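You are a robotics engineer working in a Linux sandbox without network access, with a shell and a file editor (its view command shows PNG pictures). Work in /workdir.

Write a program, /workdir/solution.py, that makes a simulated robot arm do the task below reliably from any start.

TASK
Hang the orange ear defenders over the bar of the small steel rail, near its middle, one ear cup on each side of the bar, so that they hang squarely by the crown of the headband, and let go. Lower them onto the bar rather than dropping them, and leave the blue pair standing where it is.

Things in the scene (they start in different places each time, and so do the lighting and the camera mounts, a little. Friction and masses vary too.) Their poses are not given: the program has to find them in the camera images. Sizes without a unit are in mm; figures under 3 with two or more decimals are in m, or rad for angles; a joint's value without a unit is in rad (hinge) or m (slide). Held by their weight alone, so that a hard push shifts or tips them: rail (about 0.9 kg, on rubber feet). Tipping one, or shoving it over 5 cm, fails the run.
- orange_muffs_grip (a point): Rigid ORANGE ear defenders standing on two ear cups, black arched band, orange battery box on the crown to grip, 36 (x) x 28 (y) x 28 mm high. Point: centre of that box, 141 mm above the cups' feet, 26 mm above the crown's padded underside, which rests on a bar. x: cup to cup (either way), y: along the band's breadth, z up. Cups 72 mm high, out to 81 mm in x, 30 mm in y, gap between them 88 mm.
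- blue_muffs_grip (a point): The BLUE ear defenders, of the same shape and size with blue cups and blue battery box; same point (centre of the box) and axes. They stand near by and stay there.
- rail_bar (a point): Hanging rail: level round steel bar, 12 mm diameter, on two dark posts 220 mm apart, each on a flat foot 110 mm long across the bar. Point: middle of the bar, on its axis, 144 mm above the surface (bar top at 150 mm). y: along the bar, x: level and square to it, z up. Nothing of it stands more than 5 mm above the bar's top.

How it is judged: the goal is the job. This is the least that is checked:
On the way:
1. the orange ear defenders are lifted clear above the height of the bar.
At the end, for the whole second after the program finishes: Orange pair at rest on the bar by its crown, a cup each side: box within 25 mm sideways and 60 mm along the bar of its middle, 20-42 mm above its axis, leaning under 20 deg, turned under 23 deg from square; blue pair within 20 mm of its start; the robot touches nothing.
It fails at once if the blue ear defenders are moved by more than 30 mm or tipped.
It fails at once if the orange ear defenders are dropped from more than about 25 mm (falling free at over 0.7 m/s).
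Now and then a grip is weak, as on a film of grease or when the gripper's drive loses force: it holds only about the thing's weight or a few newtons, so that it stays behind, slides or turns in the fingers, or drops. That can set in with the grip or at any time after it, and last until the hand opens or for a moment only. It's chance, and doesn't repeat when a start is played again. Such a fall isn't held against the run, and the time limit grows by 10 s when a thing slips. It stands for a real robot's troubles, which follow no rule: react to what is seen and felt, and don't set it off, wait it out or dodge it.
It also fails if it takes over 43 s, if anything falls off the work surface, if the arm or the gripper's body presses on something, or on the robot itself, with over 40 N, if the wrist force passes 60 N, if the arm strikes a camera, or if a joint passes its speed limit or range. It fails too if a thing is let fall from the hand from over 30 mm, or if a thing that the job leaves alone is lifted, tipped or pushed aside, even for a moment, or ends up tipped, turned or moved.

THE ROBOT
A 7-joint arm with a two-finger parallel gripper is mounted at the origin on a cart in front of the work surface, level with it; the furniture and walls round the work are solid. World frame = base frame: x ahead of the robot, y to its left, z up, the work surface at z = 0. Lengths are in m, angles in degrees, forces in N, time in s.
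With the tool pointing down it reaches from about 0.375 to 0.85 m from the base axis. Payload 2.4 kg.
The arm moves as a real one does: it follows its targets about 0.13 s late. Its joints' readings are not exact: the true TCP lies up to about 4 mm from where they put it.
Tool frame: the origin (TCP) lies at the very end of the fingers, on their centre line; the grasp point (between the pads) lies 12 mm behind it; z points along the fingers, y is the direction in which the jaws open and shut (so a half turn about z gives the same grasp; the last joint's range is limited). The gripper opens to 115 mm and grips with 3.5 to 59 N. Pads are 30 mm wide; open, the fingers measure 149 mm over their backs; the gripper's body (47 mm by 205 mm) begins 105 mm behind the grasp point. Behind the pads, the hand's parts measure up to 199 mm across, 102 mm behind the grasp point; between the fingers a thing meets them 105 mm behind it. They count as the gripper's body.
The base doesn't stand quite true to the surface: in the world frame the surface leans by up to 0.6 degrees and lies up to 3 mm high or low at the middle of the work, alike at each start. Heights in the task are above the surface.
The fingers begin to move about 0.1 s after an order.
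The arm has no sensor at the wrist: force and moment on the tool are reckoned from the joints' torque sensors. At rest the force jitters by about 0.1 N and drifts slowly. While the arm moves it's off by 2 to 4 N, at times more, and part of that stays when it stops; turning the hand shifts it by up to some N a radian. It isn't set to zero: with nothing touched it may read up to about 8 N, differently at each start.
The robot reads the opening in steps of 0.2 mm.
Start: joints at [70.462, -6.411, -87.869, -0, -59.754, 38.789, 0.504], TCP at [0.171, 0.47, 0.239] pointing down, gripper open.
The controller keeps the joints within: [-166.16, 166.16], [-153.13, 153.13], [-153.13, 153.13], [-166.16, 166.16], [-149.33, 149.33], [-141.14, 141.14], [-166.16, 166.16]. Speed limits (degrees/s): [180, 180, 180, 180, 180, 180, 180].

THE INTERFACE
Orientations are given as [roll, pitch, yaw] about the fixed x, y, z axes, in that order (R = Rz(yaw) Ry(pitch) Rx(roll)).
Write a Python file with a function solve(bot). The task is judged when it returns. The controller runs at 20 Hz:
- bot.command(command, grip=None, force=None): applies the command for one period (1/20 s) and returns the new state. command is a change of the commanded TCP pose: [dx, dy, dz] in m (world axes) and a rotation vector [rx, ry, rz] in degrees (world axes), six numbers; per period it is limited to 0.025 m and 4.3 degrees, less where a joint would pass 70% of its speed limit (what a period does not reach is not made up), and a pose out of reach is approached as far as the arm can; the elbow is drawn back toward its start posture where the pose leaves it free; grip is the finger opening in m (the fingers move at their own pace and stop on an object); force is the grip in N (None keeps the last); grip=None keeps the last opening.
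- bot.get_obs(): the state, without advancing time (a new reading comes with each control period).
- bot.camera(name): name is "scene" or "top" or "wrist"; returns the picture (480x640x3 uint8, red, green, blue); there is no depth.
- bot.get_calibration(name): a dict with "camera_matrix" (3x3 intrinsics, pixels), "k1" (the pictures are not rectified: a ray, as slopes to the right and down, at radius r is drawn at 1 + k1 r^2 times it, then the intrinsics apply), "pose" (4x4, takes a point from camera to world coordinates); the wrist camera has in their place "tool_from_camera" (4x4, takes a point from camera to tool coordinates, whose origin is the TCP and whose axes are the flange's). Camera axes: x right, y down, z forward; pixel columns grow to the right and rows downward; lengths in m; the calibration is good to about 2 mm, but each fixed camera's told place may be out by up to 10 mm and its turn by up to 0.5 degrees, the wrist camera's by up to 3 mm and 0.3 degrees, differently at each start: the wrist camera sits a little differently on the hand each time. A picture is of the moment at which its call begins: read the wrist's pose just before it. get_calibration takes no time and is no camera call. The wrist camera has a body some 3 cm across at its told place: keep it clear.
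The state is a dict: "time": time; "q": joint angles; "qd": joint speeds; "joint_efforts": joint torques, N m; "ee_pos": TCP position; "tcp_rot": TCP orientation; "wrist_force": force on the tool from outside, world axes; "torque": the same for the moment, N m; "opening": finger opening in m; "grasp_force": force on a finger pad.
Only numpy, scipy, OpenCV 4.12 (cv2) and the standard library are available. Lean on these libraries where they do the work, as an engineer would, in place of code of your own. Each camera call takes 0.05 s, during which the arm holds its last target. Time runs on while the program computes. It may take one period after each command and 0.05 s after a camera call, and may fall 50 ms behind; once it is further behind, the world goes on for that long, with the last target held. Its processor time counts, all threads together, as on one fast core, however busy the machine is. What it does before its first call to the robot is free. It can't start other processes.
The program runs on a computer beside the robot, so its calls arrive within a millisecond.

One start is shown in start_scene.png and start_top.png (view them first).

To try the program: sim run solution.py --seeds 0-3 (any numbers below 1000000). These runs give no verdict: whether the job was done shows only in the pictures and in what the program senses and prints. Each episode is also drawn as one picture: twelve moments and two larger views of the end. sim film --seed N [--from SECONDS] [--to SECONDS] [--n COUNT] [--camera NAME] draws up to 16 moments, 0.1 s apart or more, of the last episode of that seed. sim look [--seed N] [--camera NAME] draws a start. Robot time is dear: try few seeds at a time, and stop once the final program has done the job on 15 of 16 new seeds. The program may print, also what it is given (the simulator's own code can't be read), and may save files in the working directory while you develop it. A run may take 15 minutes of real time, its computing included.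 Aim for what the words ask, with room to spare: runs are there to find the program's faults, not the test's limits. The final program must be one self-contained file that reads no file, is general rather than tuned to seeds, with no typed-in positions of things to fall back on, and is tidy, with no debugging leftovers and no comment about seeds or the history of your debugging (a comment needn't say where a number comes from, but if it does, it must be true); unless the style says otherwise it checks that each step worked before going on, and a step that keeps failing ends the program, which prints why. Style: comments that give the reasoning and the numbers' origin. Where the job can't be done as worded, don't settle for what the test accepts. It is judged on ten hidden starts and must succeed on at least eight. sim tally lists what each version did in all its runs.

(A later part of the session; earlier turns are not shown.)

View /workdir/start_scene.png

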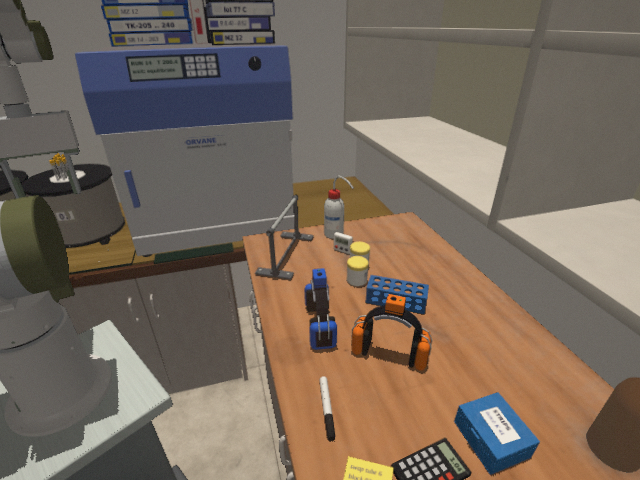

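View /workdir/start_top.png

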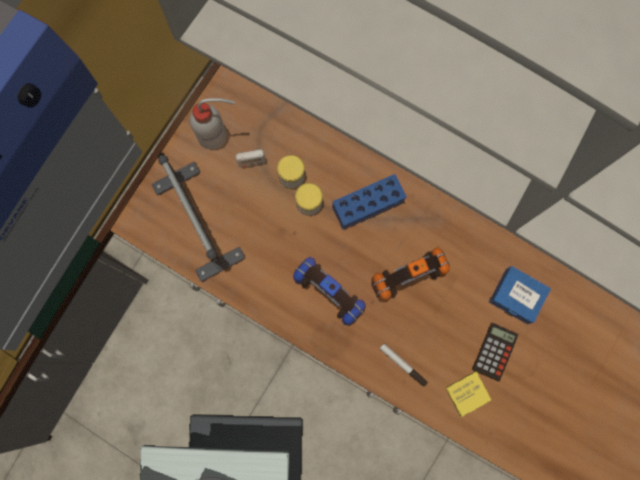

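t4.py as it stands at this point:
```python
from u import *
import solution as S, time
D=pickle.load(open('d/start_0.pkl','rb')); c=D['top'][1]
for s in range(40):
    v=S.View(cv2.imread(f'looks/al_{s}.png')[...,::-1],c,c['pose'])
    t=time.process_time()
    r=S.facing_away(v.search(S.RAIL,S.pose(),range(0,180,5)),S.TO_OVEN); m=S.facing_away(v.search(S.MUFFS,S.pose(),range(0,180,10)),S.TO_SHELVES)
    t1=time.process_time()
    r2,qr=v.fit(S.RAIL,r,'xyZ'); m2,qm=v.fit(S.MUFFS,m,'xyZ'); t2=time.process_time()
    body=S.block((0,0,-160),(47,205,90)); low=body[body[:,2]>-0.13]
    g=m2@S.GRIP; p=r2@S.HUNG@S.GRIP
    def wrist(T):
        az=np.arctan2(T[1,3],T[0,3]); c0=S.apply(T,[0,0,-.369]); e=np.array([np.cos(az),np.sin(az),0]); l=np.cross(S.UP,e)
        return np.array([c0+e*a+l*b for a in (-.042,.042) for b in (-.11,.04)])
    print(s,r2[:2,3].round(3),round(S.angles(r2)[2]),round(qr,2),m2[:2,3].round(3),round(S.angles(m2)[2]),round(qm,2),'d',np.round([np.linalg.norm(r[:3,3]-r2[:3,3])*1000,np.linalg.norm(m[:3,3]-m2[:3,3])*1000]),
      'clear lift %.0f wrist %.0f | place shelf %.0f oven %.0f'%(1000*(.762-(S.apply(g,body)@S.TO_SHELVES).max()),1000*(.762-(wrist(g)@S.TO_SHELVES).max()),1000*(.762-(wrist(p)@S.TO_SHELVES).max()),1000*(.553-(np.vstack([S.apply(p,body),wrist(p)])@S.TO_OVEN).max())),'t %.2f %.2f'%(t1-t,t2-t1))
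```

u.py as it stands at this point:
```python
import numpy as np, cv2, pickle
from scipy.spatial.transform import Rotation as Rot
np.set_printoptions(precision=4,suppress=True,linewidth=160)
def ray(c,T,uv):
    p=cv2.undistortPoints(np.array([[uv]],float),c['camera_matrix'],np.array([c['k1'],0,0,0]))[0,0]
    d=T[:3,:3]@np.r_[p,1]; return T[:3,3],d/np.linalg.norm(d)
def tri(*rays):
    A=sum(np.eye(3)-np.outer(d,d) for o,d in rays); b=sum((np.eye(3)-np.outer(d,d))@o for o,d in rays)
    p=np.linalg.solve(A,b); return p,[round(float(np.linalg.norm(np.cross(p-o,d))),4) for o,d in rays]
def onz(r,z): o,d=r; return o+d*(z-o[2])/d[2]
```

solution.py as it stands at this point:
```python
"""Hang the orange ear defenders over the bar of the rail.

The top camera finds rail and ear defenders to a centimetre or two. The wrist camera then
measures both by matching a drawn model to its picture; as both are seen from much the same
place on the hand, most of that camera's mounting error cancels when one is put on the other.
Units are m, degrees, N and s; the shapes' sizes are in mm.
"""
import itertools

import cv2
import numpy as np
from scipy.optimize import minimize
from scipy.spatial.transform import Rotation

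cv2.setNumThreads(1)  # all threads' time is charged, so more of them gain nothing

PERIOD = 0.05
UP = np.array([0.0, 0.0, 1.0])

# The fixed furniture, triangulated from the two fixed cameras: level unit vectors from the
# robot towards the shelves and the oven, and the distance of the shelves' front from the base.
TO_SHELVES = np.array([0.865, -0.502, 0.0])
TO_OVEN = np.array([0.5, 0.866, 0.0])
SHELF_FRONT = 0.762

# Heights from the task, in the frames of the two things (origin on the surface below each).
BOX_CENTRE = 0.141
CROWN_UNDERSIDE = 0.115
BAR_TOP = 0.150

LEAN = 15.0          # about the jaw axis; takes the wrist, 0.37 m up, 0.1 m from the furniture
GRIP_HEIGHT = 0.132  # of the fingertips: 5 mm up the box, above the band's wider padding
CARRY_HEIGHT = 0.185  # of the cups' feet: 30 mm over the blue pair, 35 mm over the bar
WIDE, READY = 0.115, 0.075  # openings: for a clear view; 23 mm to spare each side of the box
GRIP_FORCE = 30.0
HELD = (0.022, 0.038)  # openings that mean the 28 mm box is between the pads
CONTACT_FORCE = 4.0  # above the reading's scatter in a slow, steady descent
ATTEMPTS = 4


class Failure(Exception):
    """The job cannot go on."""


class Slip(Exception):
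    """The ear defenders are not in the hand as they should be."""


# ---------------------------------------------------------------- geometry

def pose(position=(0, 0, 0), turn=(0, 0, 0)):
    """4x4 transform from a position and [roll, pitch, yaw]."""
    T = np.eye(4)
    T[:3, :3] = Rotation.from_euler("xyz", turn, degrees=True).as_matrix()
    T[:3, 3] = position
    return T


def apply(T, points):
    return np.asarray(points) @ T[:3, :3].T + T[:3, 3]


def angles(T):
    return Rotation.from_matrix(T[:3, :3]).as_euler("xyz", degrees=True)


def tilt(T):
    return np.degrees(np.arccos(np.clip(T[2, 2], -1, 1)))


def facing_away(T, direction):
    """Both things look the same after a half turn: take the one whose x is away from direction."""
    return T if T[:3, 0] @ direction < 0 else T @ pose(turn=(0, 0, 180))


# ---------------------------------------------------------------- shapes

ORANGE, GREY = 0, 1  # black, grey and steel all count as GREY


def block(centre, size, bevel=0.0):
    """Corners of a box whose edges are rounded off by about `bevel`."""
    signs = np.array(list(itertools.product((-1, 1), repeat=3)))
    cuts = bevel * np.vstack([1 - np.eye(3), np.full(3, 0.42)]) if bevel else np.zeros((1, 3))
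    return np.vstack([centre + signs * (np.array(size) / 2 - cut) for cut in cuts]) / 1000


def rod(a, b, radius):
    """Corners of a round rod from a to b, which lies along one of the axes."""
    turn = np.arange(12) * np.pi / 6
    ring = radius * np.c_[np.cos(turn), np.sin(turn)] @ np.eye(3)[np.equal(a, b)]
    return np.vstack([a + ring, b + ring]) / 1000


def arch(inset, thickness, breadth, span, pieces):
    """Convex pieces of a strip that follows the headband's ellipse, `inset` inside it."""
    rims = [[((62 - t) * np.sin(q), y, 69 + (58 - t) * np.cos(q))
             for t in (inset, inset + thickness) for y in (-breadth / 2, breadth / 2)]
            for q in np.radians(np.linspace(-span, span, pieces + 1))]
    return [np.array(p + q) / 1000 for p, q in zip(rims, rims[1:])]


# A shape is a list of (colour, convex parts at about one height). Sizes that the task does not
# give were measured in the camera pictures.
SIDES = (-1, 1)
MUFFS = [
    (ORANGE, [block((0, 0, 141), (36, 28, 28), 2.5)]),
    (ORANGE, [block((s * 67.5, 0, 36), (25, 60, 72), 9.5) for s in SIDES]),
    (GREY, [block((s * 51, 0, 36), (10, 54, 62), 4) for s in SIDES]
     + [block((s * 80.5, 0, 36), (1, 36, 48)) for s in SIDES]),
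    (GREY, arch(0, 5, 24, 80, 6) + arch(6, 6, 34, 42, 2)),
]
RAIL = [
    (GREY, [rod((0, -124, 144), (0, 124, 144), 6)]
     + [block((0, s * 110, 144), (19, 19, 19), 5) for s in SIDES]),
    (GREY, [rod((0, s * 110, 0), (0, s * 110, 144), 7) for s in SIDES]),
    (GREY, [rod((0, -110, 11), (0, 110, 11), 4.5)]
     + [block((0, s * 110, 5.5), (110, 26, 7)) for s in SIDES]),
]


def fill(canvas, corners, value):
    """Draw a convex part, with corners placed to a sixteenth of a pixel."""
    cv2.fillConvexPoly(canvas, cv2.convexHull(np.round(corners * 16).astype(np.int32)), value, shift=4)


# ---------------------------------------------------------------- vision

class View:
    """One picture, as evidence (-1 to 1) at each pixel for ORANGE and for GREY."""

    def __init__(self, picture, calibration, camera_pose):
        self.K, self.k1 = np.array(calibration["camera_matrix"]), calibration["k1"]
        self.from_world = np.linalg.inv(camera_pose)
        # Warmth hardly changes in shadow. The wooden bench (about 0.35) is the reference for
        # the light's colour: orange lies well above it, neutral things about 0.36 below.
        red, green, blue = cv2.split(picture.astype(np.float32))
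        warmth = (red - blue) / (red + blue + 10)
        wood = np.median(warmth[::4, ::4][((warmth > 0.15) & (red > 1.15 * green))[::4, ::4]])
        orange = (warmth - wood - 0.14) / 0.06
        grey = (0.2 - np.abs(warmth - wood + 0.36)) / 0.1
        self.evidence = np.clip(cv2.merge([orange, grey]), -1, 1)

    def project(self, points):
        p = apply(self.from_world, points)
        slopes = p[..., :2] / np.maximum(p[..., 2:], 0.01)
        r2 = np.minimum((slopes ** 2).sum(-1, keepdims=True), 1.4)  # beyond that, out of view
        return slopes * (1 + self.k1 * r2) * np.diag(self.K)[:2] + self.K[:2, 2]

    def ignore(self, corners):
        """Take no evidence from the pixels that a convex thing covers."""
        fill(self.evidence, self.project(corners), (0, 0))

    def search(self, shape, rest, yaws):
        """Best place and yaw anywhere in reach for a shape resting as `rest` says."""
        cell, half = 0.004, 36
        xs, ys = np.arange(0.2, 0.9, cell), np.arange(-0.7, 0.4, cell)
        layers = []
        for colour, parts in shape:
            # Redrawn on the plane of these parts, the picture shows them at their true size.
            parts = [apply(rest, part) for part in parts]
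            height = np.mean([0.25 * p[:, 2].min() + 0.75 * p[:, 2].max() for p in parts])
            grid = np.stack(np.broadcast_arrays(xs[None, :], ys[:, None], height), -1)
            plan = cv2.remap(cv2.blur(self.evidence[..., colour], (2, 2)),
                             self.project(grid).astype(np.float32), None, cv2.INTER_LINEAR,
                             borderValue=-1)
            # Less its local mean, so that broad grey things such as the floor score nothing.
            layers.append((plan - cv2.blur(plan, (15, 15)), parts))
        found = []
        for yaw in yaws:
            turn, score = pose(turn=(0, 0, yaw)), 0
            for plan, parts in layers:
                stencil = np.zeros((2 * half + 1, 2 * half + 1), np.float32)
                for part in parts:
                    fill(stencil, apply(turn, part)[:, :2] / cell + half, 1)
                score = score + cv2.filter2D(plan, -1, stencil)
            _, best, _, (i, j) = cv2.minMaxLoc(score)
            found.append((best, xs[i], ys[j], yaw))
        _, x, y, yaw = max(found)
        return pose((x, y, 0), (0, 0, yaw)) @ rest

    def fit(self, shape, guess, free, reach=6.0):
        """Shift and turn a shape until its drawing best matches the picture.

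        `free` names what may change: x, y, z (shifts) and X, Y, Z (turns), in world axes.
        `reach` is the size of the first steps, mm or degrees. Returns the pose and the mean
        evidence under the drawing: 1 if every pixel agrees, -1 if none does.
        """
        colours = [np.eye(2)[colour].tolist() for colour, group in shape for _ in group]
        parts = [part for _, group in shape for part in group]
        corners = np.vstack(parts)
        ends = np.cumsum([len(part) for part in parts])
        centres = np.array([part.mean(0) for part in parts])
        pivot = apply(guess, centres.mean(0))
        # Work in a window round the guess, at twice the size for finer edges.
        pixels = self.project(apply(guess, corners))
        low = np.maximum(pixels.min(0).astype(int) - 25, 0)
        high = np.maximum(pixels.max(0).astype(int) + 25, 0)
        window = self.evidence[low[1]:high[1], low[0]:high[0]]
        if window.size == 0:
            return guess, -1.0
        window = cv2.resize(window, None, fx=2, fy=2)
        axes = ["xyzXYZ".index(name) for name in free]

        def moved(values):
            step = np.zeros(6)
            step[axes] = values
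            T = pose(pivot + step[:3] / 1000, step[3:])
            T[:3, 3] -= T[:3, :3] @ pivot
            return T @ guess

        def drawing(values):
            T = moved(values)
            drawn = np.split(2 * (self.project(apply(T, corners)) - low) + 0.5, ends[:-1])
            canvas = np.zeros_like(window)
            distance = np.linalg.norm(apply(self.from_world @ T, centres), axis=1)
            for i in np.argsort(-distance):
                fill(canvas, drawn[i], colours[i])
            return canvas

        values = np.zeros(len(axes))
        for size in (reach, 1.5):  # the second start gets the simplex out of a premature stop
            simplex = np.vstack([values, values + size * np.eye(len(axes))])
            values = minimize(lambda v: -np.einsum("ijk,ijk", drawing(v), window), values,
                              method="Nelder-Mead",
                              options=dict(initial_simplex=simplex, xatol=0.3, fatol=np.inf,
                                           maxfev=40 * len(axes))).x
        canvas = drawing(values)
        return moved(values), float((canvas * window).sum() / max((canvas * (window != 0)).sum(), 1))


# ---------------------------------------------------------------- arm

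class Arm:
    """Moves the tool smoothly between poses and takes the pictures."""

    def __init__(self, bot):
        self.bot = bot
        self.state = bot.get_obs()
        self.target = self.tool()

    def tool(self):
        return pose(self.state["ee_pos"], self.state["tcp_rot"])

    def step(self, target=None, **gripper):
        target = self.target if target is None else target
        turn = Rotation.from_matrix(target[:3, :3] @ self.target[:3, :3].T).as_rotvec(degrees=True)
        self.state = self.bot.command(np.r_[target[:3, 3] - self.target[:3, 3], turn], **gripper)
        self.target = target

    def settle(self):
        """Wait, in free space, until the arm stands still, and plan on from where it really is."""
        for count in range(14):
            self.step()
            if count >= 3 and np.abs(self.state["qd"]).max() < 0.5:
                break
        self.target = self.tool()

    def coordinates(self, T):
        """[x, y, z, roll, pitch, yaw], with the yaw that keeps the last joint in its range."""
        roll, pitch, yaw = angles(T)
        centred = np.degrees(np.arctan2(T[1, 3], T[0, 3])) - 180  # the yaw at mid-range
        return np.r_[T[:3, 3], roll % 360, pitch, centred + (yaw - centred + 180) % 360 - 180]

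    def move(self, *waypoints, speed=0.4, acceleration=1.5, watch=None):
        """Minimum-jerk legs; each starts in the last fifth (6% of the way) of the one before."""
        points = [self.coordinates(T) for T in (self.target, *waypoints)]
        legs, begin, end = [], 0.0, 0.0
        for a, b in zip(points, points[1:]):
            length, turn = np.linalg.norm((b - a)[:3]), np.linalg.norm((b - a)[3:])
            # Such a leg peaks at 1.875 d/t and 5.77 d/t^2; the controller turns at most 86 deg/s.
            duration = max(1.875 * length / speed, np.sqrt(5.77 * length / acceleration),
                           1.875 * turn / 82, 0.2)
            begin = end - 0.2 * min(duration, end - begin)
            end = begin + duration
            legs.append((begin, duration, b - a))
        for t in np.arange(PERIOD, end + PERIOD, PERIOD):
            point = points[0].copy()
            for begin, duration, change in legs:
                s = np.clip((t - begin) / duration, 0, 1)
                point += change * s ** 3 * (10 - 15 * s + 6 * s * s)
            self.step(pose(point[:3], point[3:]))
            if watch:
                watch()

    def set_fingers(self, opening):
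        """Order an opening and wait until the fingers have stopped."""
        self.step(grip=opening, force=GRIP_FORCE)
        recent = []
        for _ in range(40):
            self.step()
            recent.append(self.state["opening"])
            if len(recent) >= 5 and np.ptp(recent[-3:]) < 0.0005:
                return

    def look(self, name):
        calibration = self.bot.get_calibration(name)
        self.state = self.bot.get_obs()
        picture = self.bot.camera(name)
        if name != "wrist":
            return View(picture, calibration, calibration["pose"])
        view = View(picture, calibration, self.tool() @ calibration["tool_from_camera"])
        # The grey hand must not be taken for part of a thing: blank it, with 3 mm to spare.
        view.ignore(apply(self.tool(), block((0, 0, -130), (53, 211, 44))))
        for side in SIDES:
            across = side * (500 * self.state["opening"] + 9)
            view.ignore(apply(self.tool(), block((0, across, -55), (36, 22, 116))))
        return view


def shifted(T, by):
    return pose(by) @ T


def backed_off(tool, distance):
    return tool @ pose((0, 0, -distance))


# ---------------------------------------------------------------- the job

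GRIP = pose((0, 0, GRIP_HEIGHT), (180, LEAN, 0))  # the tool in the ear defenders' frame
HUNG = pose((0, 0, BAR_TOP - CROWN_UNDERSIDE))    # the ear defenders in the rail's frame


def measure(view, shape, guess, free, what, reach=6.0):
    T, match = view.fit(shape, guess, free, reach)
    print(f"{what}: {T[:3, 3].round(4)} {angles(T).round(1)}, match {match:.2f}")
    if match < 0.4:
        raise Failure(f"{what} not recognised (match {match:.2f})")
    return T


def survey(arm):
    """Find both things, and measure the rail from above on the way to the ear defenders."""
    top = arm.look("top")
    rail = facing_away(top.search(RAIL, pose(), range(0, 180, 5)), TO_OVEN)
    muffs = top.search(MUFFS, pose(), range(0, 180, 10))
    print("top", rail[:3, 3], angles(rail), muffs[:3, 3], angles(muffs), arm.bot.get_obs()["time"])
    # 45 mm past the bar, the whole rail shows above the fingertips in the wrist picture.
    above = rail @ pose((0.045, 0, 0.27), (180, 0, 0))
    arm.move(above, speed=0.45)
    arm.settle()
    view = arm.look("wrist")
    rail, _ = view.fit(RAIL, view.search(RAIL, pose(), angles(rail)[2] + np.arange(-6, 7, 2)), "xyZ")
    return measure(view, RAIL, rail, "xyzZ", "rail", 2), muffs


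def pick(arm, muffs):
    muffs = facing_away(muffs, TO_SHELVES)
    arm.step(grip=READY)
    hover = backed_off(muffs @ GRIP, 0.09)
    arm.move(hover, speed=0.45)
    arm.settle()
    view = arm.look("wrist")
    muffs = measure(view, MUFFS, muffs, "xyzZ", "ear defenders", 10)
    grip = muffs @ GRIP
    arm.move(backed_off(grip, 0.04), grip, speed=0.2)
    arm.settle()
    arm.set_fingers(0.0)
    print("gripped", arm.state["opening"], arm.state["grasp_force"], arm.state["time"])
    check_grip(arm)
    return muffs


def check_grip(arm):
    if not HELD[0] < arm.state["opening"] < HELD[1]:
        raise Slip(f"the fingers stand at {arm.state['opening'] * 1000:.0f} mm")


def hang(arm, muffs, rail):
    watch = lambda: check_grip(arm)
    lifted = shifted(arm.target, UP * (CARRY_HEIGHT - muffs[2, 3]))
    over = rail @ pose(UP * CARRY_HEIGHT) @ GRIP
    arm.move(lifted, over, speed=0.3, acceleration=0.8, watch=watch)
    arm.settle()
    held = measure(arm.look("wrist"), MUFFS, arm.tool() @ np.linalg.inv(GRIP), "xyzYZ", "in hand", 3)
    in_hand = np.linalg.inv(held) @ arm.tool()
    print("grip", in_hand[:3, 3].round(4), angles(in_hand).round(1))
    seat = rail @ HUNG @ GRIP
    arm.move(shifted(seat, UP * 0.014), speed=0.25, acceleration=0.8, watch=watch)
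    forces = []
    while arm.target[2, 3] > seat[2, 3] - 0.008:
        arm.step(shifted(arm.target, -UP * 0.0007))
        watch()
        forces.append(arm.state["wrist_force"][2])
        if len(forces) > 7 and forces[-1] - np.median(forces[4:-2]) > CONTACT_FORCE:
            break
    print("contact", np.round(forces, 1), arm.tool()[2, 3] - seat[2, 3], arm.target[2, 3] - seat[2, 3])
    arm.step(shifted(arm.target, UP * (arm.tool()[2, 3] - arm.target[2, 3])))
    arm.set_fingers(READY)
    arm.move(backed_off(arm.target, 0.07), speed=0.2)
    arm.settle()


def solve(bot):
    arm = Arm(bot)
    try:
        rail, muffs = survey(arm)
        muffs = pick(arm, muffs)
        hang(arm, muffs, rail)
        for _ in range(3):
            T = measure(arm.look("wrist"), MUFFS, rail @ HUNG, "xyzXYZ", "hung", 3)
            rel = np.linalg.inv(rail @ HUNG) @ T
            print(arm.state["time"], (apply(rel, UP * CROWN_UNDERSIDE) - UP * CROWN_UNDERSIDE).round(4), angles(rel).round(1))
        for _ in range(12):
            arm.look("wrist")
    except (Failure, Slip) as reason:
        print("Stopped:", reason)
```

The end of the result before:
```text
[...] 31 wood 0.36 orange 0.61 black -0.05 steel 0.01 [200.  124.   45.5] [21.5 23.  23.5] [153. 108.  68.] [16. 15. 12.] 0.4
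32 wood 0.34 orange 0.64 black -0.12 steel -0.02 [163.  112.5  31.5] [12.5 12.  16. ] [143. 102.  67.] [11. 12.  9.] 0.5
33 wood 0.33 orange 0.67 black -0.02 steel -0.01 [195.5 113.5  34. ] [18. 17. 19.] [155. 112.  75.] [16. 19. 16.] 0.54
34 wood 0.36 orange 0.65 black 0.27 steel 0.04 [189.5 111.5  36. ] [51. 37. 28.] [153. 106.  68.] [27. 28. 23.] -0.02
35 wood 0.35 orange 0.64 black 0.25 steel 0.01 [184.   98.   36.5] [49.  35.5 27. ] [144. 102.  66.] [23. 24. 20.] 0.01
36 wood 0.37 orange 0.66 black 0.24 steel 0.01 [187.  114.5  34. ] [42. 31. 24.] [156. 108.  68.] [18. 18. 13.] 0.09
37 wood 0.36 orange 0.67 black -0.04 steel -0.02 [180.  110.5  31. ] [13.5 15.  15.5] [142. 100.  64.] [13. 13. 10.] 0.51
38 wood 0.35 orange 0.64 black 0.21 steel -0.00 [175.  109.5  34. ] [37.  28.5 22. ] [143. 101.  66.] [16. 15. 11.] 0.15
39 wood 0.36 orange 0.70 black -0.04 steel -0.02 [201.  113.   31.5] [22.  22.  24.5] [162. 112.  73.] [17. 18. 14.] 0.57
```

```bash
cd /workdir; for c in scene wrist; do f=$(sim look --seed 24 --camera $c | awk '{print $2}'); cp $f looks/${c}_24.png; done; python3 -c "
import cv2,numpy as np
r=lambda f,x,y:cv2.resize(cv2.imread(f)[y:y+160,x:x+213],(640,480))
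cv2.imwrite('a.png',np.vstack([np.hstack([r('looks/al_24.png',280,200),r('looks/al_34.png',280,200),r('looks/al_0.png',280,200)]),np.hstack([r('looks/scene_24.png',260,230),cv2.imread('looks/wrist_24.png'),cv2.imread('looks/top_24.png')])]))"
```

View /workdir/a.png

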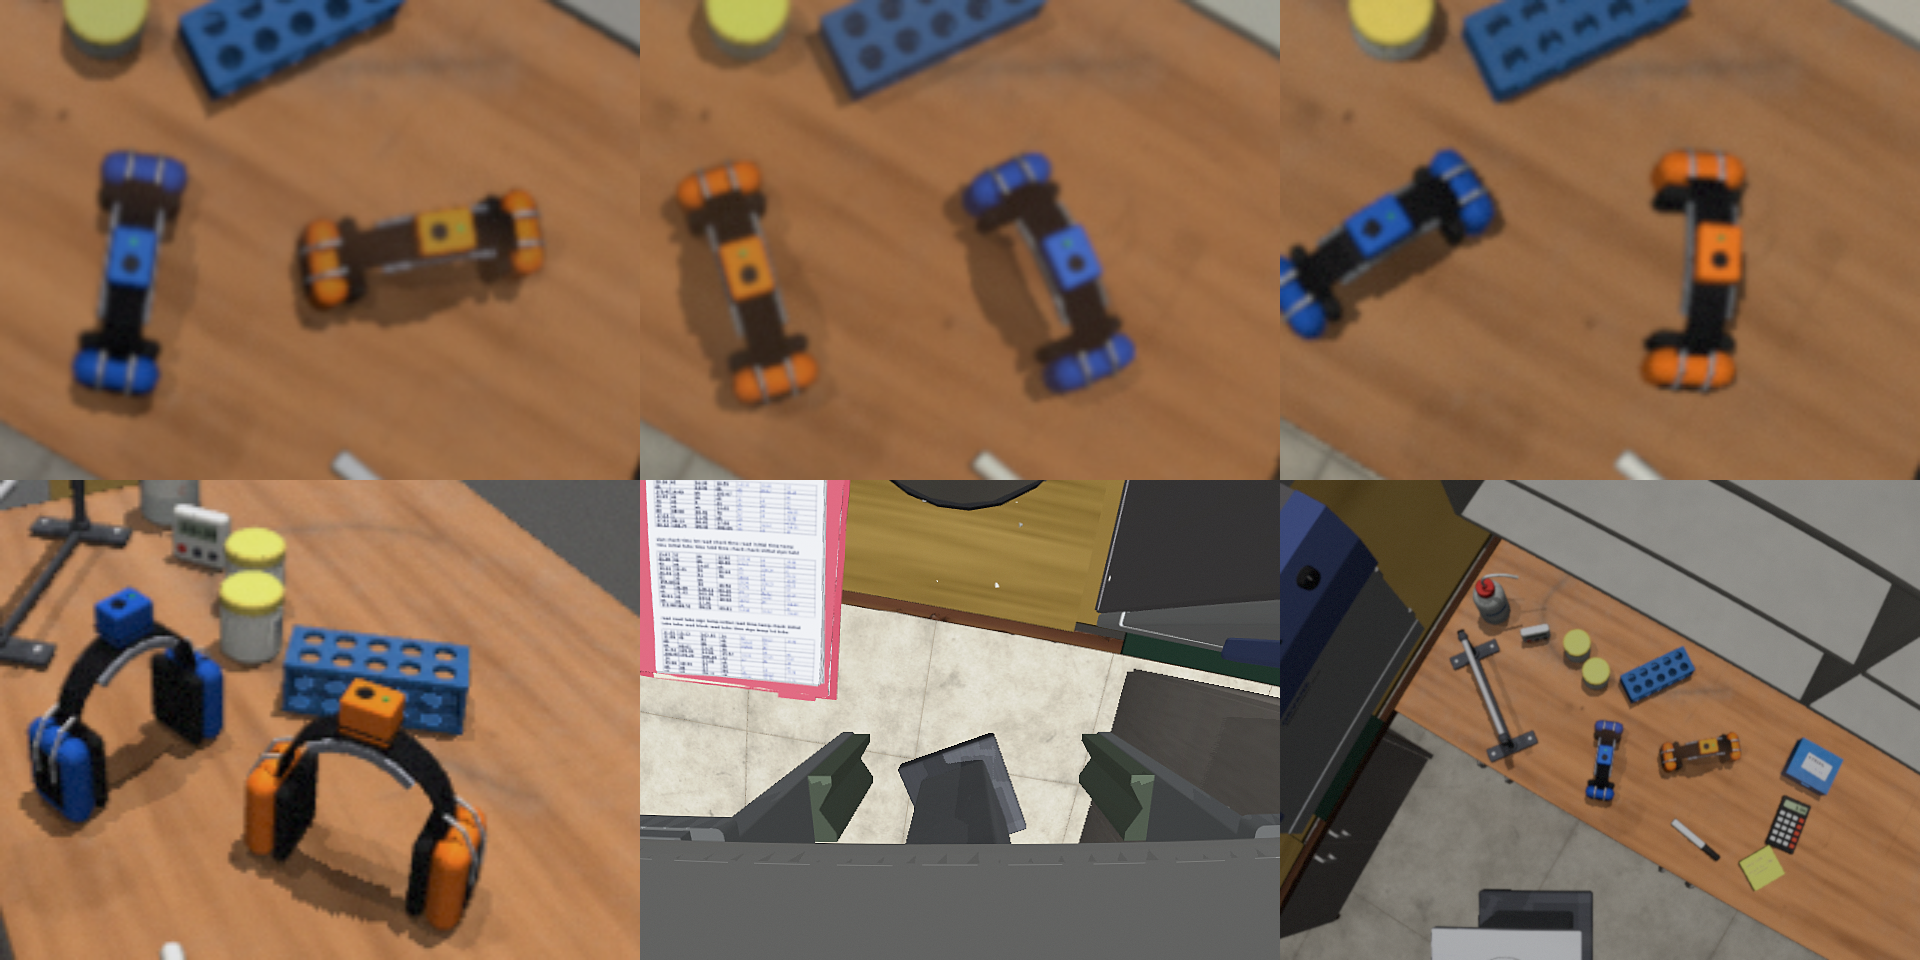

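```bash
cd /workdir; python3 - <<'E'
s=open('solution.py').read()
s=s.replace('''        wood = np.median(warmth[::4, ::4][((warmth > 0.15) & (red > 1.15 * green))[::4, ::4]])
        orange = (warmth - wood - 0.14) / 0.06
        grey = (0.2 - np.abs(warmth - wood + 0.36)) / 0.1
''','''        bench = np.flatnonzero((warmth > 0.15) & (red > 1.15 * green))[::16]
        wood = np.median(warmth.flat[bench])
        orange = (warmth - wood - 0.13) / 0.06
        grey = (0.2 - np.abs(warmth - wood + 0.36)) / 0.1
        # A smeared lens tints black with the wood's colour: let very dark pixels not count against.
        dark = (red < 0.38 * np.median(red.flat[bench])) & (warmth > 0)
        grey[dark] = np.maximum(grey[dark], 0.1)
''')
s=s.replace('''SHELF_FRONT = 0.762
''','''SHELF_FRONT, OVEN_FRONT = 0.762, 0.553
''')
s=s.replace('''LEAN = 15.0          # about the jaw axis; takes the wrist, 0.37 m up, 0.1 m from the furniture
''','')
s=s.replace('''GRIP = pose((0, 0, GRIP_HEIGHT), (180, LEAN, 0))  # the tool in the ear defenders' frame
''','')
s=s.replace('''# ---------------------------------------------------------------- the job
''','''HAND = np.vstack([block((0, 0, -162), (47, 205, 90)), block((-68, 9, -192), (36, 36, 36))])


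def room(tool):
    """Distances from the hand, its camera and the wrist to the shelves' and the oven's fronts."""
    # The wrist housing, measured in the pictures: 0.37 m behind the TCP and 84 mm thick, it reaches
    # 0.11 m to the arm's right and 0.04 m to its left, whichever way the hand is turned.
    heading = pose(apply(tool, (0, 0, -0.37)), (0, 0, np.degrees(np.arctan2(tool[1, 3], tool[0, 3]))))
    corners = np.vstack([apply(tool, HAND), apply(heading, block((0, -35, 0), (84, 150, 84)))])
    return SHELF_FRONT - (corners @ TO_SHELVES).max(), OVEN_FRONT - (corners @ TO_OVEN).max()


def kept_clear(tool):
    """The pose drawn back, if need be, to leave 30 mm to the furniture."""
    shelves, oven = room(tool)
    return shifted(tool, -TO_SHELVES * max(0.03 - shelves, 0) - TO_OVEN * max(0.03 - oven, 0))


# ---------------------------------------------------------------- the job
''')
s=s.replace('''def pick(arm, muffs):
    muffs = facing_away(muffs, TO_SHELVES)
    arm.step(grip=READY)
    hover = backed_off(muffs @ GRIP, 0.09)
''','''def choose_grip(muffs, rail):
    """The tool's pose in the ear defenders' frame, leaning about the jaw axis.

    Leaning away from the camera's side takes the hand from the shelves at the pick and from the
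    oven at the rail, but towards the shelves at the rail. About 10 degrees suits most places.
    """
    def merit(lean):
        grip = pose(UP * GRIP_HEIGHT, (180, lean, 0))
        return min(*room(muffs @ grip), *room(rail @ HUNG @ grip), 0.04) - 0.0002 * abs(lean - 10)
    return pose(UP * GRIP_HEIGHT, (180, max(range(0, 21, 2), key=merit), 0))


def pick(arm, muffs, GRIP):
    arm.step(grip=READY)
    hover = kept_clear(backed_off(muffs @ GRIP, 0.09))
''')
s=s.replace('def hang(arm, muffs, rail):','def hang(arm, muffs, rail, GRIP):')
s=s.replace('lifted = shifted(arm.target, UP * (CARRY_HEIGHT - muffs[2, 3]))','lifted = kept_clear(shifted(arm.target, UP * (CARRY_HEIGHT - muffs[2, 3])))')
s=s.replace('''        muffs = pick(arm, muffs)
        hang(arm, muffs, rail)
''','''        muffs = facing_away(muffs, TO_SHELVES)
        GRIP = choose_grip(muffs, rail)
        print(angles(GRIP), room(muffs @ GRIP), room(rail @ HUNG @ GRIP))
        muffs = pick(arm, muffs, GRIP)
        hang(arm, muffs, rail, GRIP)
''')
open('solution.py','w').write(s)
E
cat > mkdev.py <<'E'
# wraps solution.py with a recorder (development only)
import sys
s=open('/workdir/solution.py').read()
s+='''

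_solve=solve
def solve(bot):
    import pickle,glob
    np.set_printoptions(precision=4,suppress=True,linewidth=170)
    log=[];pics=[]
    class B:
        def get_obs(s): return bot.get_obs()
        def get_calibration(s,n): return bot.get_calibration(n)
        def command(s,c,**k):
            o=bot.command(c,**k); log.append((np.array(c),k,o)); return o
        def camera(s,n):
            o=bot.get_obs(); im=bot.camera(n); pics.append((n,o,bot.get_calibration(n),im)); return im
    try: _solve(B())
    finally:
        k=len(glob.glob('/workdir/d/run_*.pkl'))
        R=np.array([room(pose(o['ee_pos'],o['tcp_rot'])) for _,_,o in log if o['time']>2.5])
        print('saved',k,'t',log[-1][2]['time'],'min room',R.min(0),'max|q|',np.abs([o['q'] for _,_,o in log]).max(0).round())
        pickle.dump((log,pics),open(f'/workdir/d/run_{k}.pkl','wb'))
'''
if len(sys.argv)>1: s+=open(sys.argv[1]).read()
open('/workdir/dev.py','w').write(s)
E
python3 t4.py 2>&1 | head -0; python3 mkdev.py; sim run dev.py --seeds 0
```

```text
seed 0: ran (19.56 s, 0.91 s of it while the program computed)
  peaks (forces smoothed over 0.04 s; joint_speed as a share of its limit): {'wrist_N': 3.73, 'joint_speed': 0.39}
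  printed:
    top [0.664 0.024 0.   ] [  0.   0. -85.] [ 0.512 -0.4    0.   ] [0. 0. 0.] 0.475
    rail: [0.6573 0.0212 0.0055] [  0.    0.  -86.6], match 0.95
    [180.  10.   0.] (np.float64(0.06442038422142604), np.float64(0.5532219272956216)) (np.float64(0.07467472377314499), np.float64(0.1471334141516007))
    ear defenders: [ 0.5047 -0.4005 -0.0006] [  0.    0.  176.1], match 0.79
    gripped 0.027864 29.988145530223846 8.4833
    in hand: [0.6573 0.0223 0.1964] [ -0.5  -0.  -86.6], match 0.77
    grip [ 0.0009 -0.0008  0.1276] [-179.4   10.     0.2]
    contact [-6.7 -6.8 -5.7 -5.7 -6.4 -6.9 -6.3 -6.8 -6.2 -5.8 -7.1 -7.  -7.5 -6.7 -6.6 -6.1 -6.4 -6.7 -6.6 -6.  -5.8 -5.9 -5.9 -5.8 -6.2 -6.2 -6.9 -7.  -6.2 -6.9 -6.7 -6.7] -0.007468361509004984 -0.008400000000000185
    hung: [0.6556 0.0194 0.0371] [ -0.6  -1.4 -86.4], match 0.79
    17.2833 [-0.0011 -0.0006 -0.0035] [-0.6 -1.4  0.2]
    hung: [0.6563 0.0195 0.0362] [ -0.3  -1.4 -86.5], match 0.80
    17.4 [-0.0011 -0.0006 -0.0044] [-0.3 -1.4  0. ]
    hung: [0.656  0.0197 0.0365] [ -0.4  -1.4 -86.5], match 0.80
    17.5417 [-0.0014 -0.0006 -0.0041] [-0.4 -1.4  0. ]
    saved 0 t 17.2833 min room [0.0482 0.1198] max|q| [70. 21. 92. 10. 63. 59. 98.]
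seed 0 drawn, picture: /workdir/pics/film_3_0.png
1 run
```

View /workdir/pics/film_3_0.png

```bash
cd /workdir; cat > show.py <<'E'
from u import *
import sys, solution as S
log,pics=pickle.load(open(f'd/run_{sys.argv[1]}.pkl','rb'))
idx=[int(a) for a in sys.argv[2:]] or range(len(pics))
ims=[cv2.putText(pics[i][3][...,::-1].copy(),f'{i} t={pics[i][1]["time"]:.2f}',(5,470),0,.8,(0,255,255),2) for i in idx]
while len(ims)%3: ims.append(ims[0]*0)
cv2.imwrite('a.png',np.vstack([np.hstack(ims[i:i+3]) for i in range(0,len(ims),3)]))
E
python3 show.py 0 1 2 3 4 10 17; python3 -c "
from u import *
log,pics=pickle.load(open('d/run_0.pkl','rb'))
for c,k,o in log[::3]:
  if o['time']>7: print(round(o['time'],2),o['ee_pos'],o['wrist_force'].round(1),round(o['opening'],4),round(o['grasp_force'],1),round(abs(o['qd']).max(),1))
"
```

View /workdir/a.png

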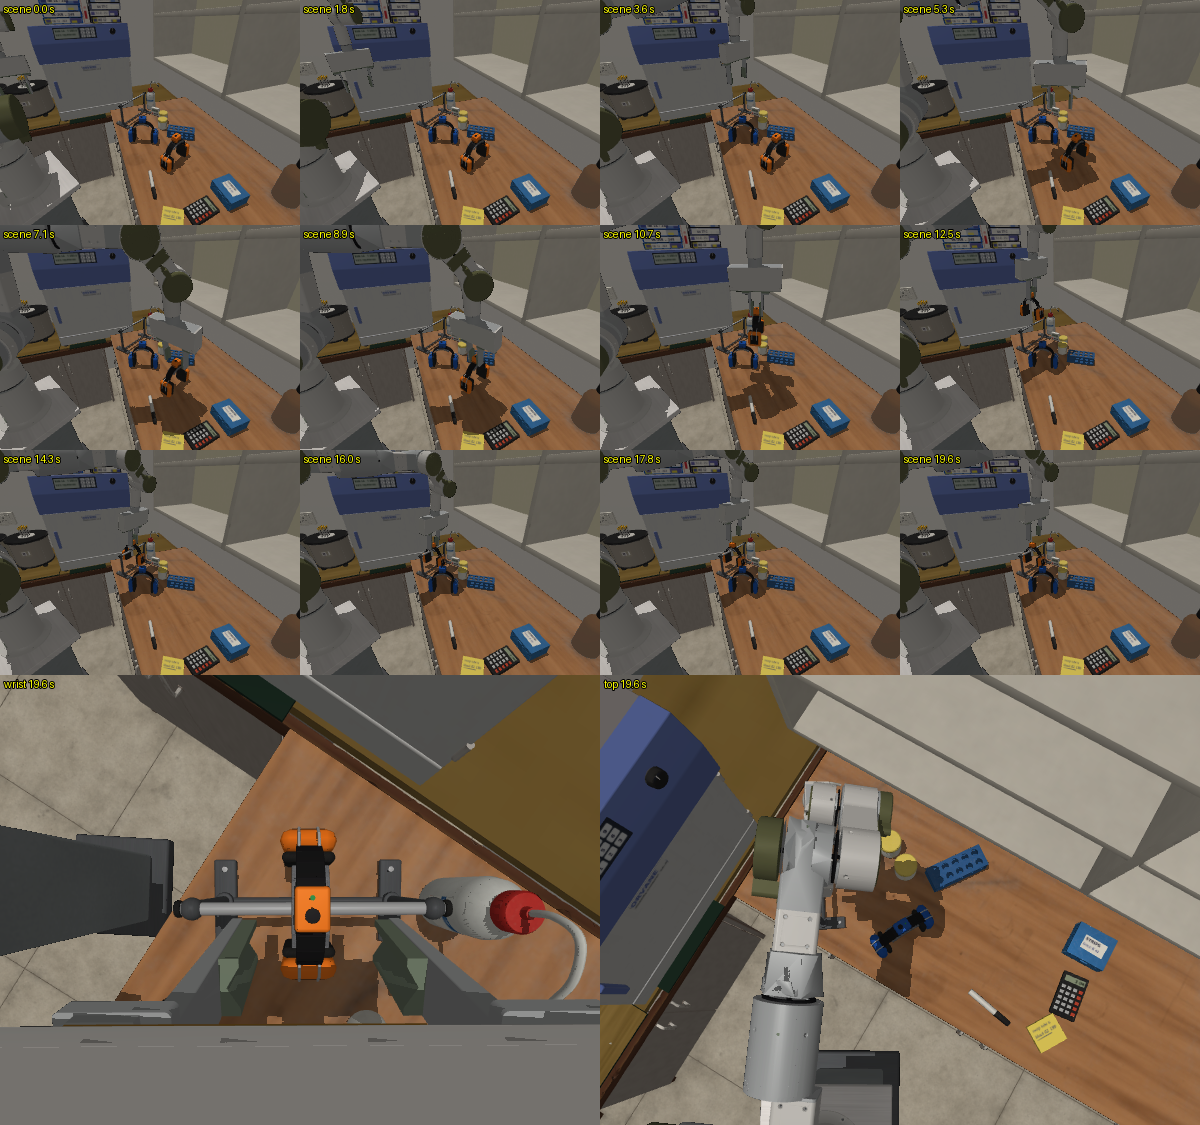

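```text
7.13 [ 0.5027 -0.4019  0.1448] [ 6.4 -1.1 -4.5] 0.075 0.0 10.5
7.28 [ 0.5017 -0.3984  0.1267] [ 6.1 -0.5 -6.1] 0.075 0.0 2.4
7.43 [ 0.5046 -0.4009  0.1286] [ 6.8 -1.8 -5.6] 0.075 0.0 1.2
7.58 [ 0.5046 -0.4009  0.1288] [ 6.7 -0.2 -5.7] 0.075 0.0 0.6
7.73 [ 0.5039 -0.4005  0.1278] [ 6.2  0.5 -6.6] 0.075 0.0 0.6
7.88 [ 0.5042 -0.4008  0.128 ] [ 6.  -0.8 -5.4] 0.075 0.0 0.9
8.03 [ 0.5041 -0.4007  0.1283] [ 6.2 -0.9 -5.4] 0.0674 0.0 0.6
8.18 [ 0.504  -0.4004  0.1285] [ 6.4 -0.9 -5.6] 0.0494 0.0 0.7
8.33 [ 0.5042 -0.4007  0.1289] [ 5.5 -1.4 -5. ] 0.0308 0.0 0.3
8.48 [ 0.5041 -0.4006  0.1289] [ 5.7 -1.  -6.2] 0.0279 30.0 0.3
8.63 [ 0.504  -0.4005  0.129 ] [ 5.5 -1.2 -7.8] 0.0279 30.0 0.9
8.78 [ 0.504  -0.4004  0.1332] [ 6.3 -1.2 -9.5] 0.0279 30.0 7.5
8.93 [ 0.504  -0.4002  0.1562] [  4.6  -1.  -10.6] 0.0279 30.0 16.5
9.08 [ 0.5052 -0.4011  0.1949] [ 5.  -0.4 -9. ] 0.0279 30.0 24.8
9.23 [ 0.5057 -0.4015  0.2394] [ 5.9 -0.5 -9.5] 0.0279 30.0 29.3
9.38 [ 0.5062 -0.4019  0.2803] [ 6.  -0.5 -9.2] 0.0279 30.0 25.2
9.53 [ 0.5062 -0.402   0.3092] [ 6.5 -1.1 -7.3] 0.0279 30.0 14.5
9.68 [ 0.5052 -0.4012  0.3188] [ 6.2 -2.2 -7.7] 0.0279 30.0 2.8
9.83 [ 0.5047 -0.3972  0.316 ] [ 6.3 -1.4 -7.7] 0.0279 30.0 7.0
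9.98 [ 0.5102 -0.3888  0.316 ] [ 6.  -2.7 -7.4] 0.0279 30.0 12.9
10.13 [ 0.5152 -0.371   0.3135] [ 6.4 -2.  -8.3] 0.0279 30.0 19.3
10.28 [ 0.5238 -0.3487  0.3154] [ 5.4 -1.1 -7.6] 0.0279 30.0 25.4
10.43 [ 0.5343 -0.3194  0.3159] [ 5.  -1.4 -9. ] 0.0279 30.0 30.7
10.58 [ 0.547  -0.2847  0.3167] [ 4.8  0.1 -7.4] 0.0279 30.0 34.5
10.73 [ 0.5592 -0.2446  0.3158] [ 3.2  0.7 -9.8] 0.0279 30.0 36.7
10.88 [ 0.5748 -0.2036  0.319 ] [ 4.5  1.5 -6.5] 0.0279 30.0 37.3
11.03 [ 0.589  -0.1611  0.3192] [ 2.7  2.4 -8. ] 0.0279 30.0 36.5
11.18 [ 0.6021 -0.1198  0.3194] [ 2.2  2.6 -8.8] 0.0279 30.0 34.4
11.33 [ 0.616  -0.0822  0.32  ] [ 1.1  3.2 -7.3] 0.0279 30.0 30.9
11.48 [ 0.6279 -0.0492  0.3203] [ 0.6  2.4 -7.8] 0.0279 30.0 26.3
11.63 [ 0.6377 -0.022   0.3205] [-0.   2.3 -7. ] 0.0279 30.0 20.9
11.78 [ 0.6451 -0.0015  0.3207] [ 1.3  3.  -8.1] 0.0279 30.0 15.0
11.93 [0.6518 0.0116 0.322 ] [ 0.4  3.3 -7.6] 0.0279 30.0 9.2
12.08 [0.6551 0.0185 0.3227] [-0.7  3.1 -6.7] 0.0279 30.0 4.3
12.23 [0.6564 0.0209 0.3231] [-0.8  3.  -7.8] 0.0279 30.0 1.2
12.38 [0.6568 0.0211 0.3235] [-1.9  3.4 -7.3] 0.0279 30.0 0.7
12.53 [0.6571 0.0212 0.3236] [-0.9  3.5 -7.9] 0.0279 30.0 0.6
12.68 [0.6574 0.0214 0.3238] [-0.8  3.3 -8.1] 0.0279 30.0 0.5
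12.83 [0.6577 0.0215 0.324 ] [-0.2  3.5 -7.8] 0.0279 30.0 0.5
13.08 [0.6577 0.0215 0.3237] [ 0.1  3.5 -6.5] 0.0279 30.0 1.1
13.23 [0.6561 0.0217 0.3195] [-0.5  3.3 -5.5] 0.0279 30.0 7.9
13.38 [0.6569 0.0224 0.3034] [-0.   3.6 -6. ] 0.0279 30.0 19.5
13.53 [0.6566 0.0235 0.2741] [ 0.2  4.  -6.5] 0.0279 30.0 26.3
13.68 [0.6556 0.0236 0.2372] [-0.   3.6 -6.7] 0.0279 30.0 24.8
13.83 [0.655  0.0236 0.2085] [-1.1  3.4 -6.8] 0.0279 30.0 14.9
13.98 [0.6557 0.0224 0.1915] [ 0.1  4.3 -6.8] 0.0279 30.0 5.4
14.13 [0.6565 0.0219 0.1872] [-0.8  4.1 -6.8] 0.0279 30.0 1.9
14.28 [0.6573 0.0216 0.1855] [-0.8  3.6 -6.4] 0.0279 30.0 1.5
14.43 [0.6567 0.0215 0.1822] [ 0.1  2.6 -6.8] 0.0279 30.0 1.3
14.58 [0.6565 0.0214 0.1799] [-0.2  3.5 -7.1] 0.0279 30.0 1.3
14.73 [0.6566 0.0214 0.1777] [-0.3  3.8 -6.7] 0.0279 30.0 1.2
14.88 [0.6565 0.0214 0.1756] [ 0.4  3.1 -6.4] 0.0279 30.0 1.2
15.03 [0.6565 0.0213 0.1735] [-0.3  3.4 -6. ] 0.0279 30.0 1.1
15.18 [0.6565 0.0213 0.1714] [-0.8  3.5 -5.9] 0.0279 30.0 1.3
15.33 [0.6565 0.0213 0.1693] [-0.1  3.6 -6.2] 0.0279 30.0 1.2
15.48 [0.6565 0.0213 0.1672] [-1.5  3.6 -6.2] 0.0279 30.0 1.2
15.63 [0.6565 0.0213 0.1651] [ 1.1  3.8 -6.7] 0.0279 30.0 1.2
15.78 [0.6566 0.0213 0.1645] [ 0.7  4.  -4.4] 0.0279 30.0 0.2
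15.93 [0.657  0.0213 0.1645] [-0.3  4.8 -4.8] 0.0413 0.0 0.2
16.08 [0.657  0.0213 0.1645] [-0.4  4.3 -4.9] 0.0598 0.0 0.1
16.23 [0.6572 0.0213 0.1644] [-0.4  4.4 -4.2] 0.0737 0.0 0.3
16.38 [0.6571 0.0213 0.164 ] [-1.2  4.  -4.3] 0.075 0.0 0.1
16.53 [0.6564 0.0214 0.1639] [ 0.1  3.7 -5.1] 0.075 0.0 1.0
16.68 [0.6544 0.0216 0.1695] [-1.   3.6 -8.5] 0.075 0.0 12.0
16.83 [0.6563 0.018  0.1962] [-0.8  4.4 -6.6] 0.075 0.0 19.6
16.98 [0.6592 0.0114 0.2253] [ 1.   3.9 -4.9] 0.075 0.0 11.8
17.13 [0.658  0.0089 0.233 ] [ 0.   3.8 -5.8] 0.075 0.0 1.8
17.28 [0.6568 0.0087 0.2327] [ 0.8  3.8 -6.6] 0.075 0.0 0.4
```

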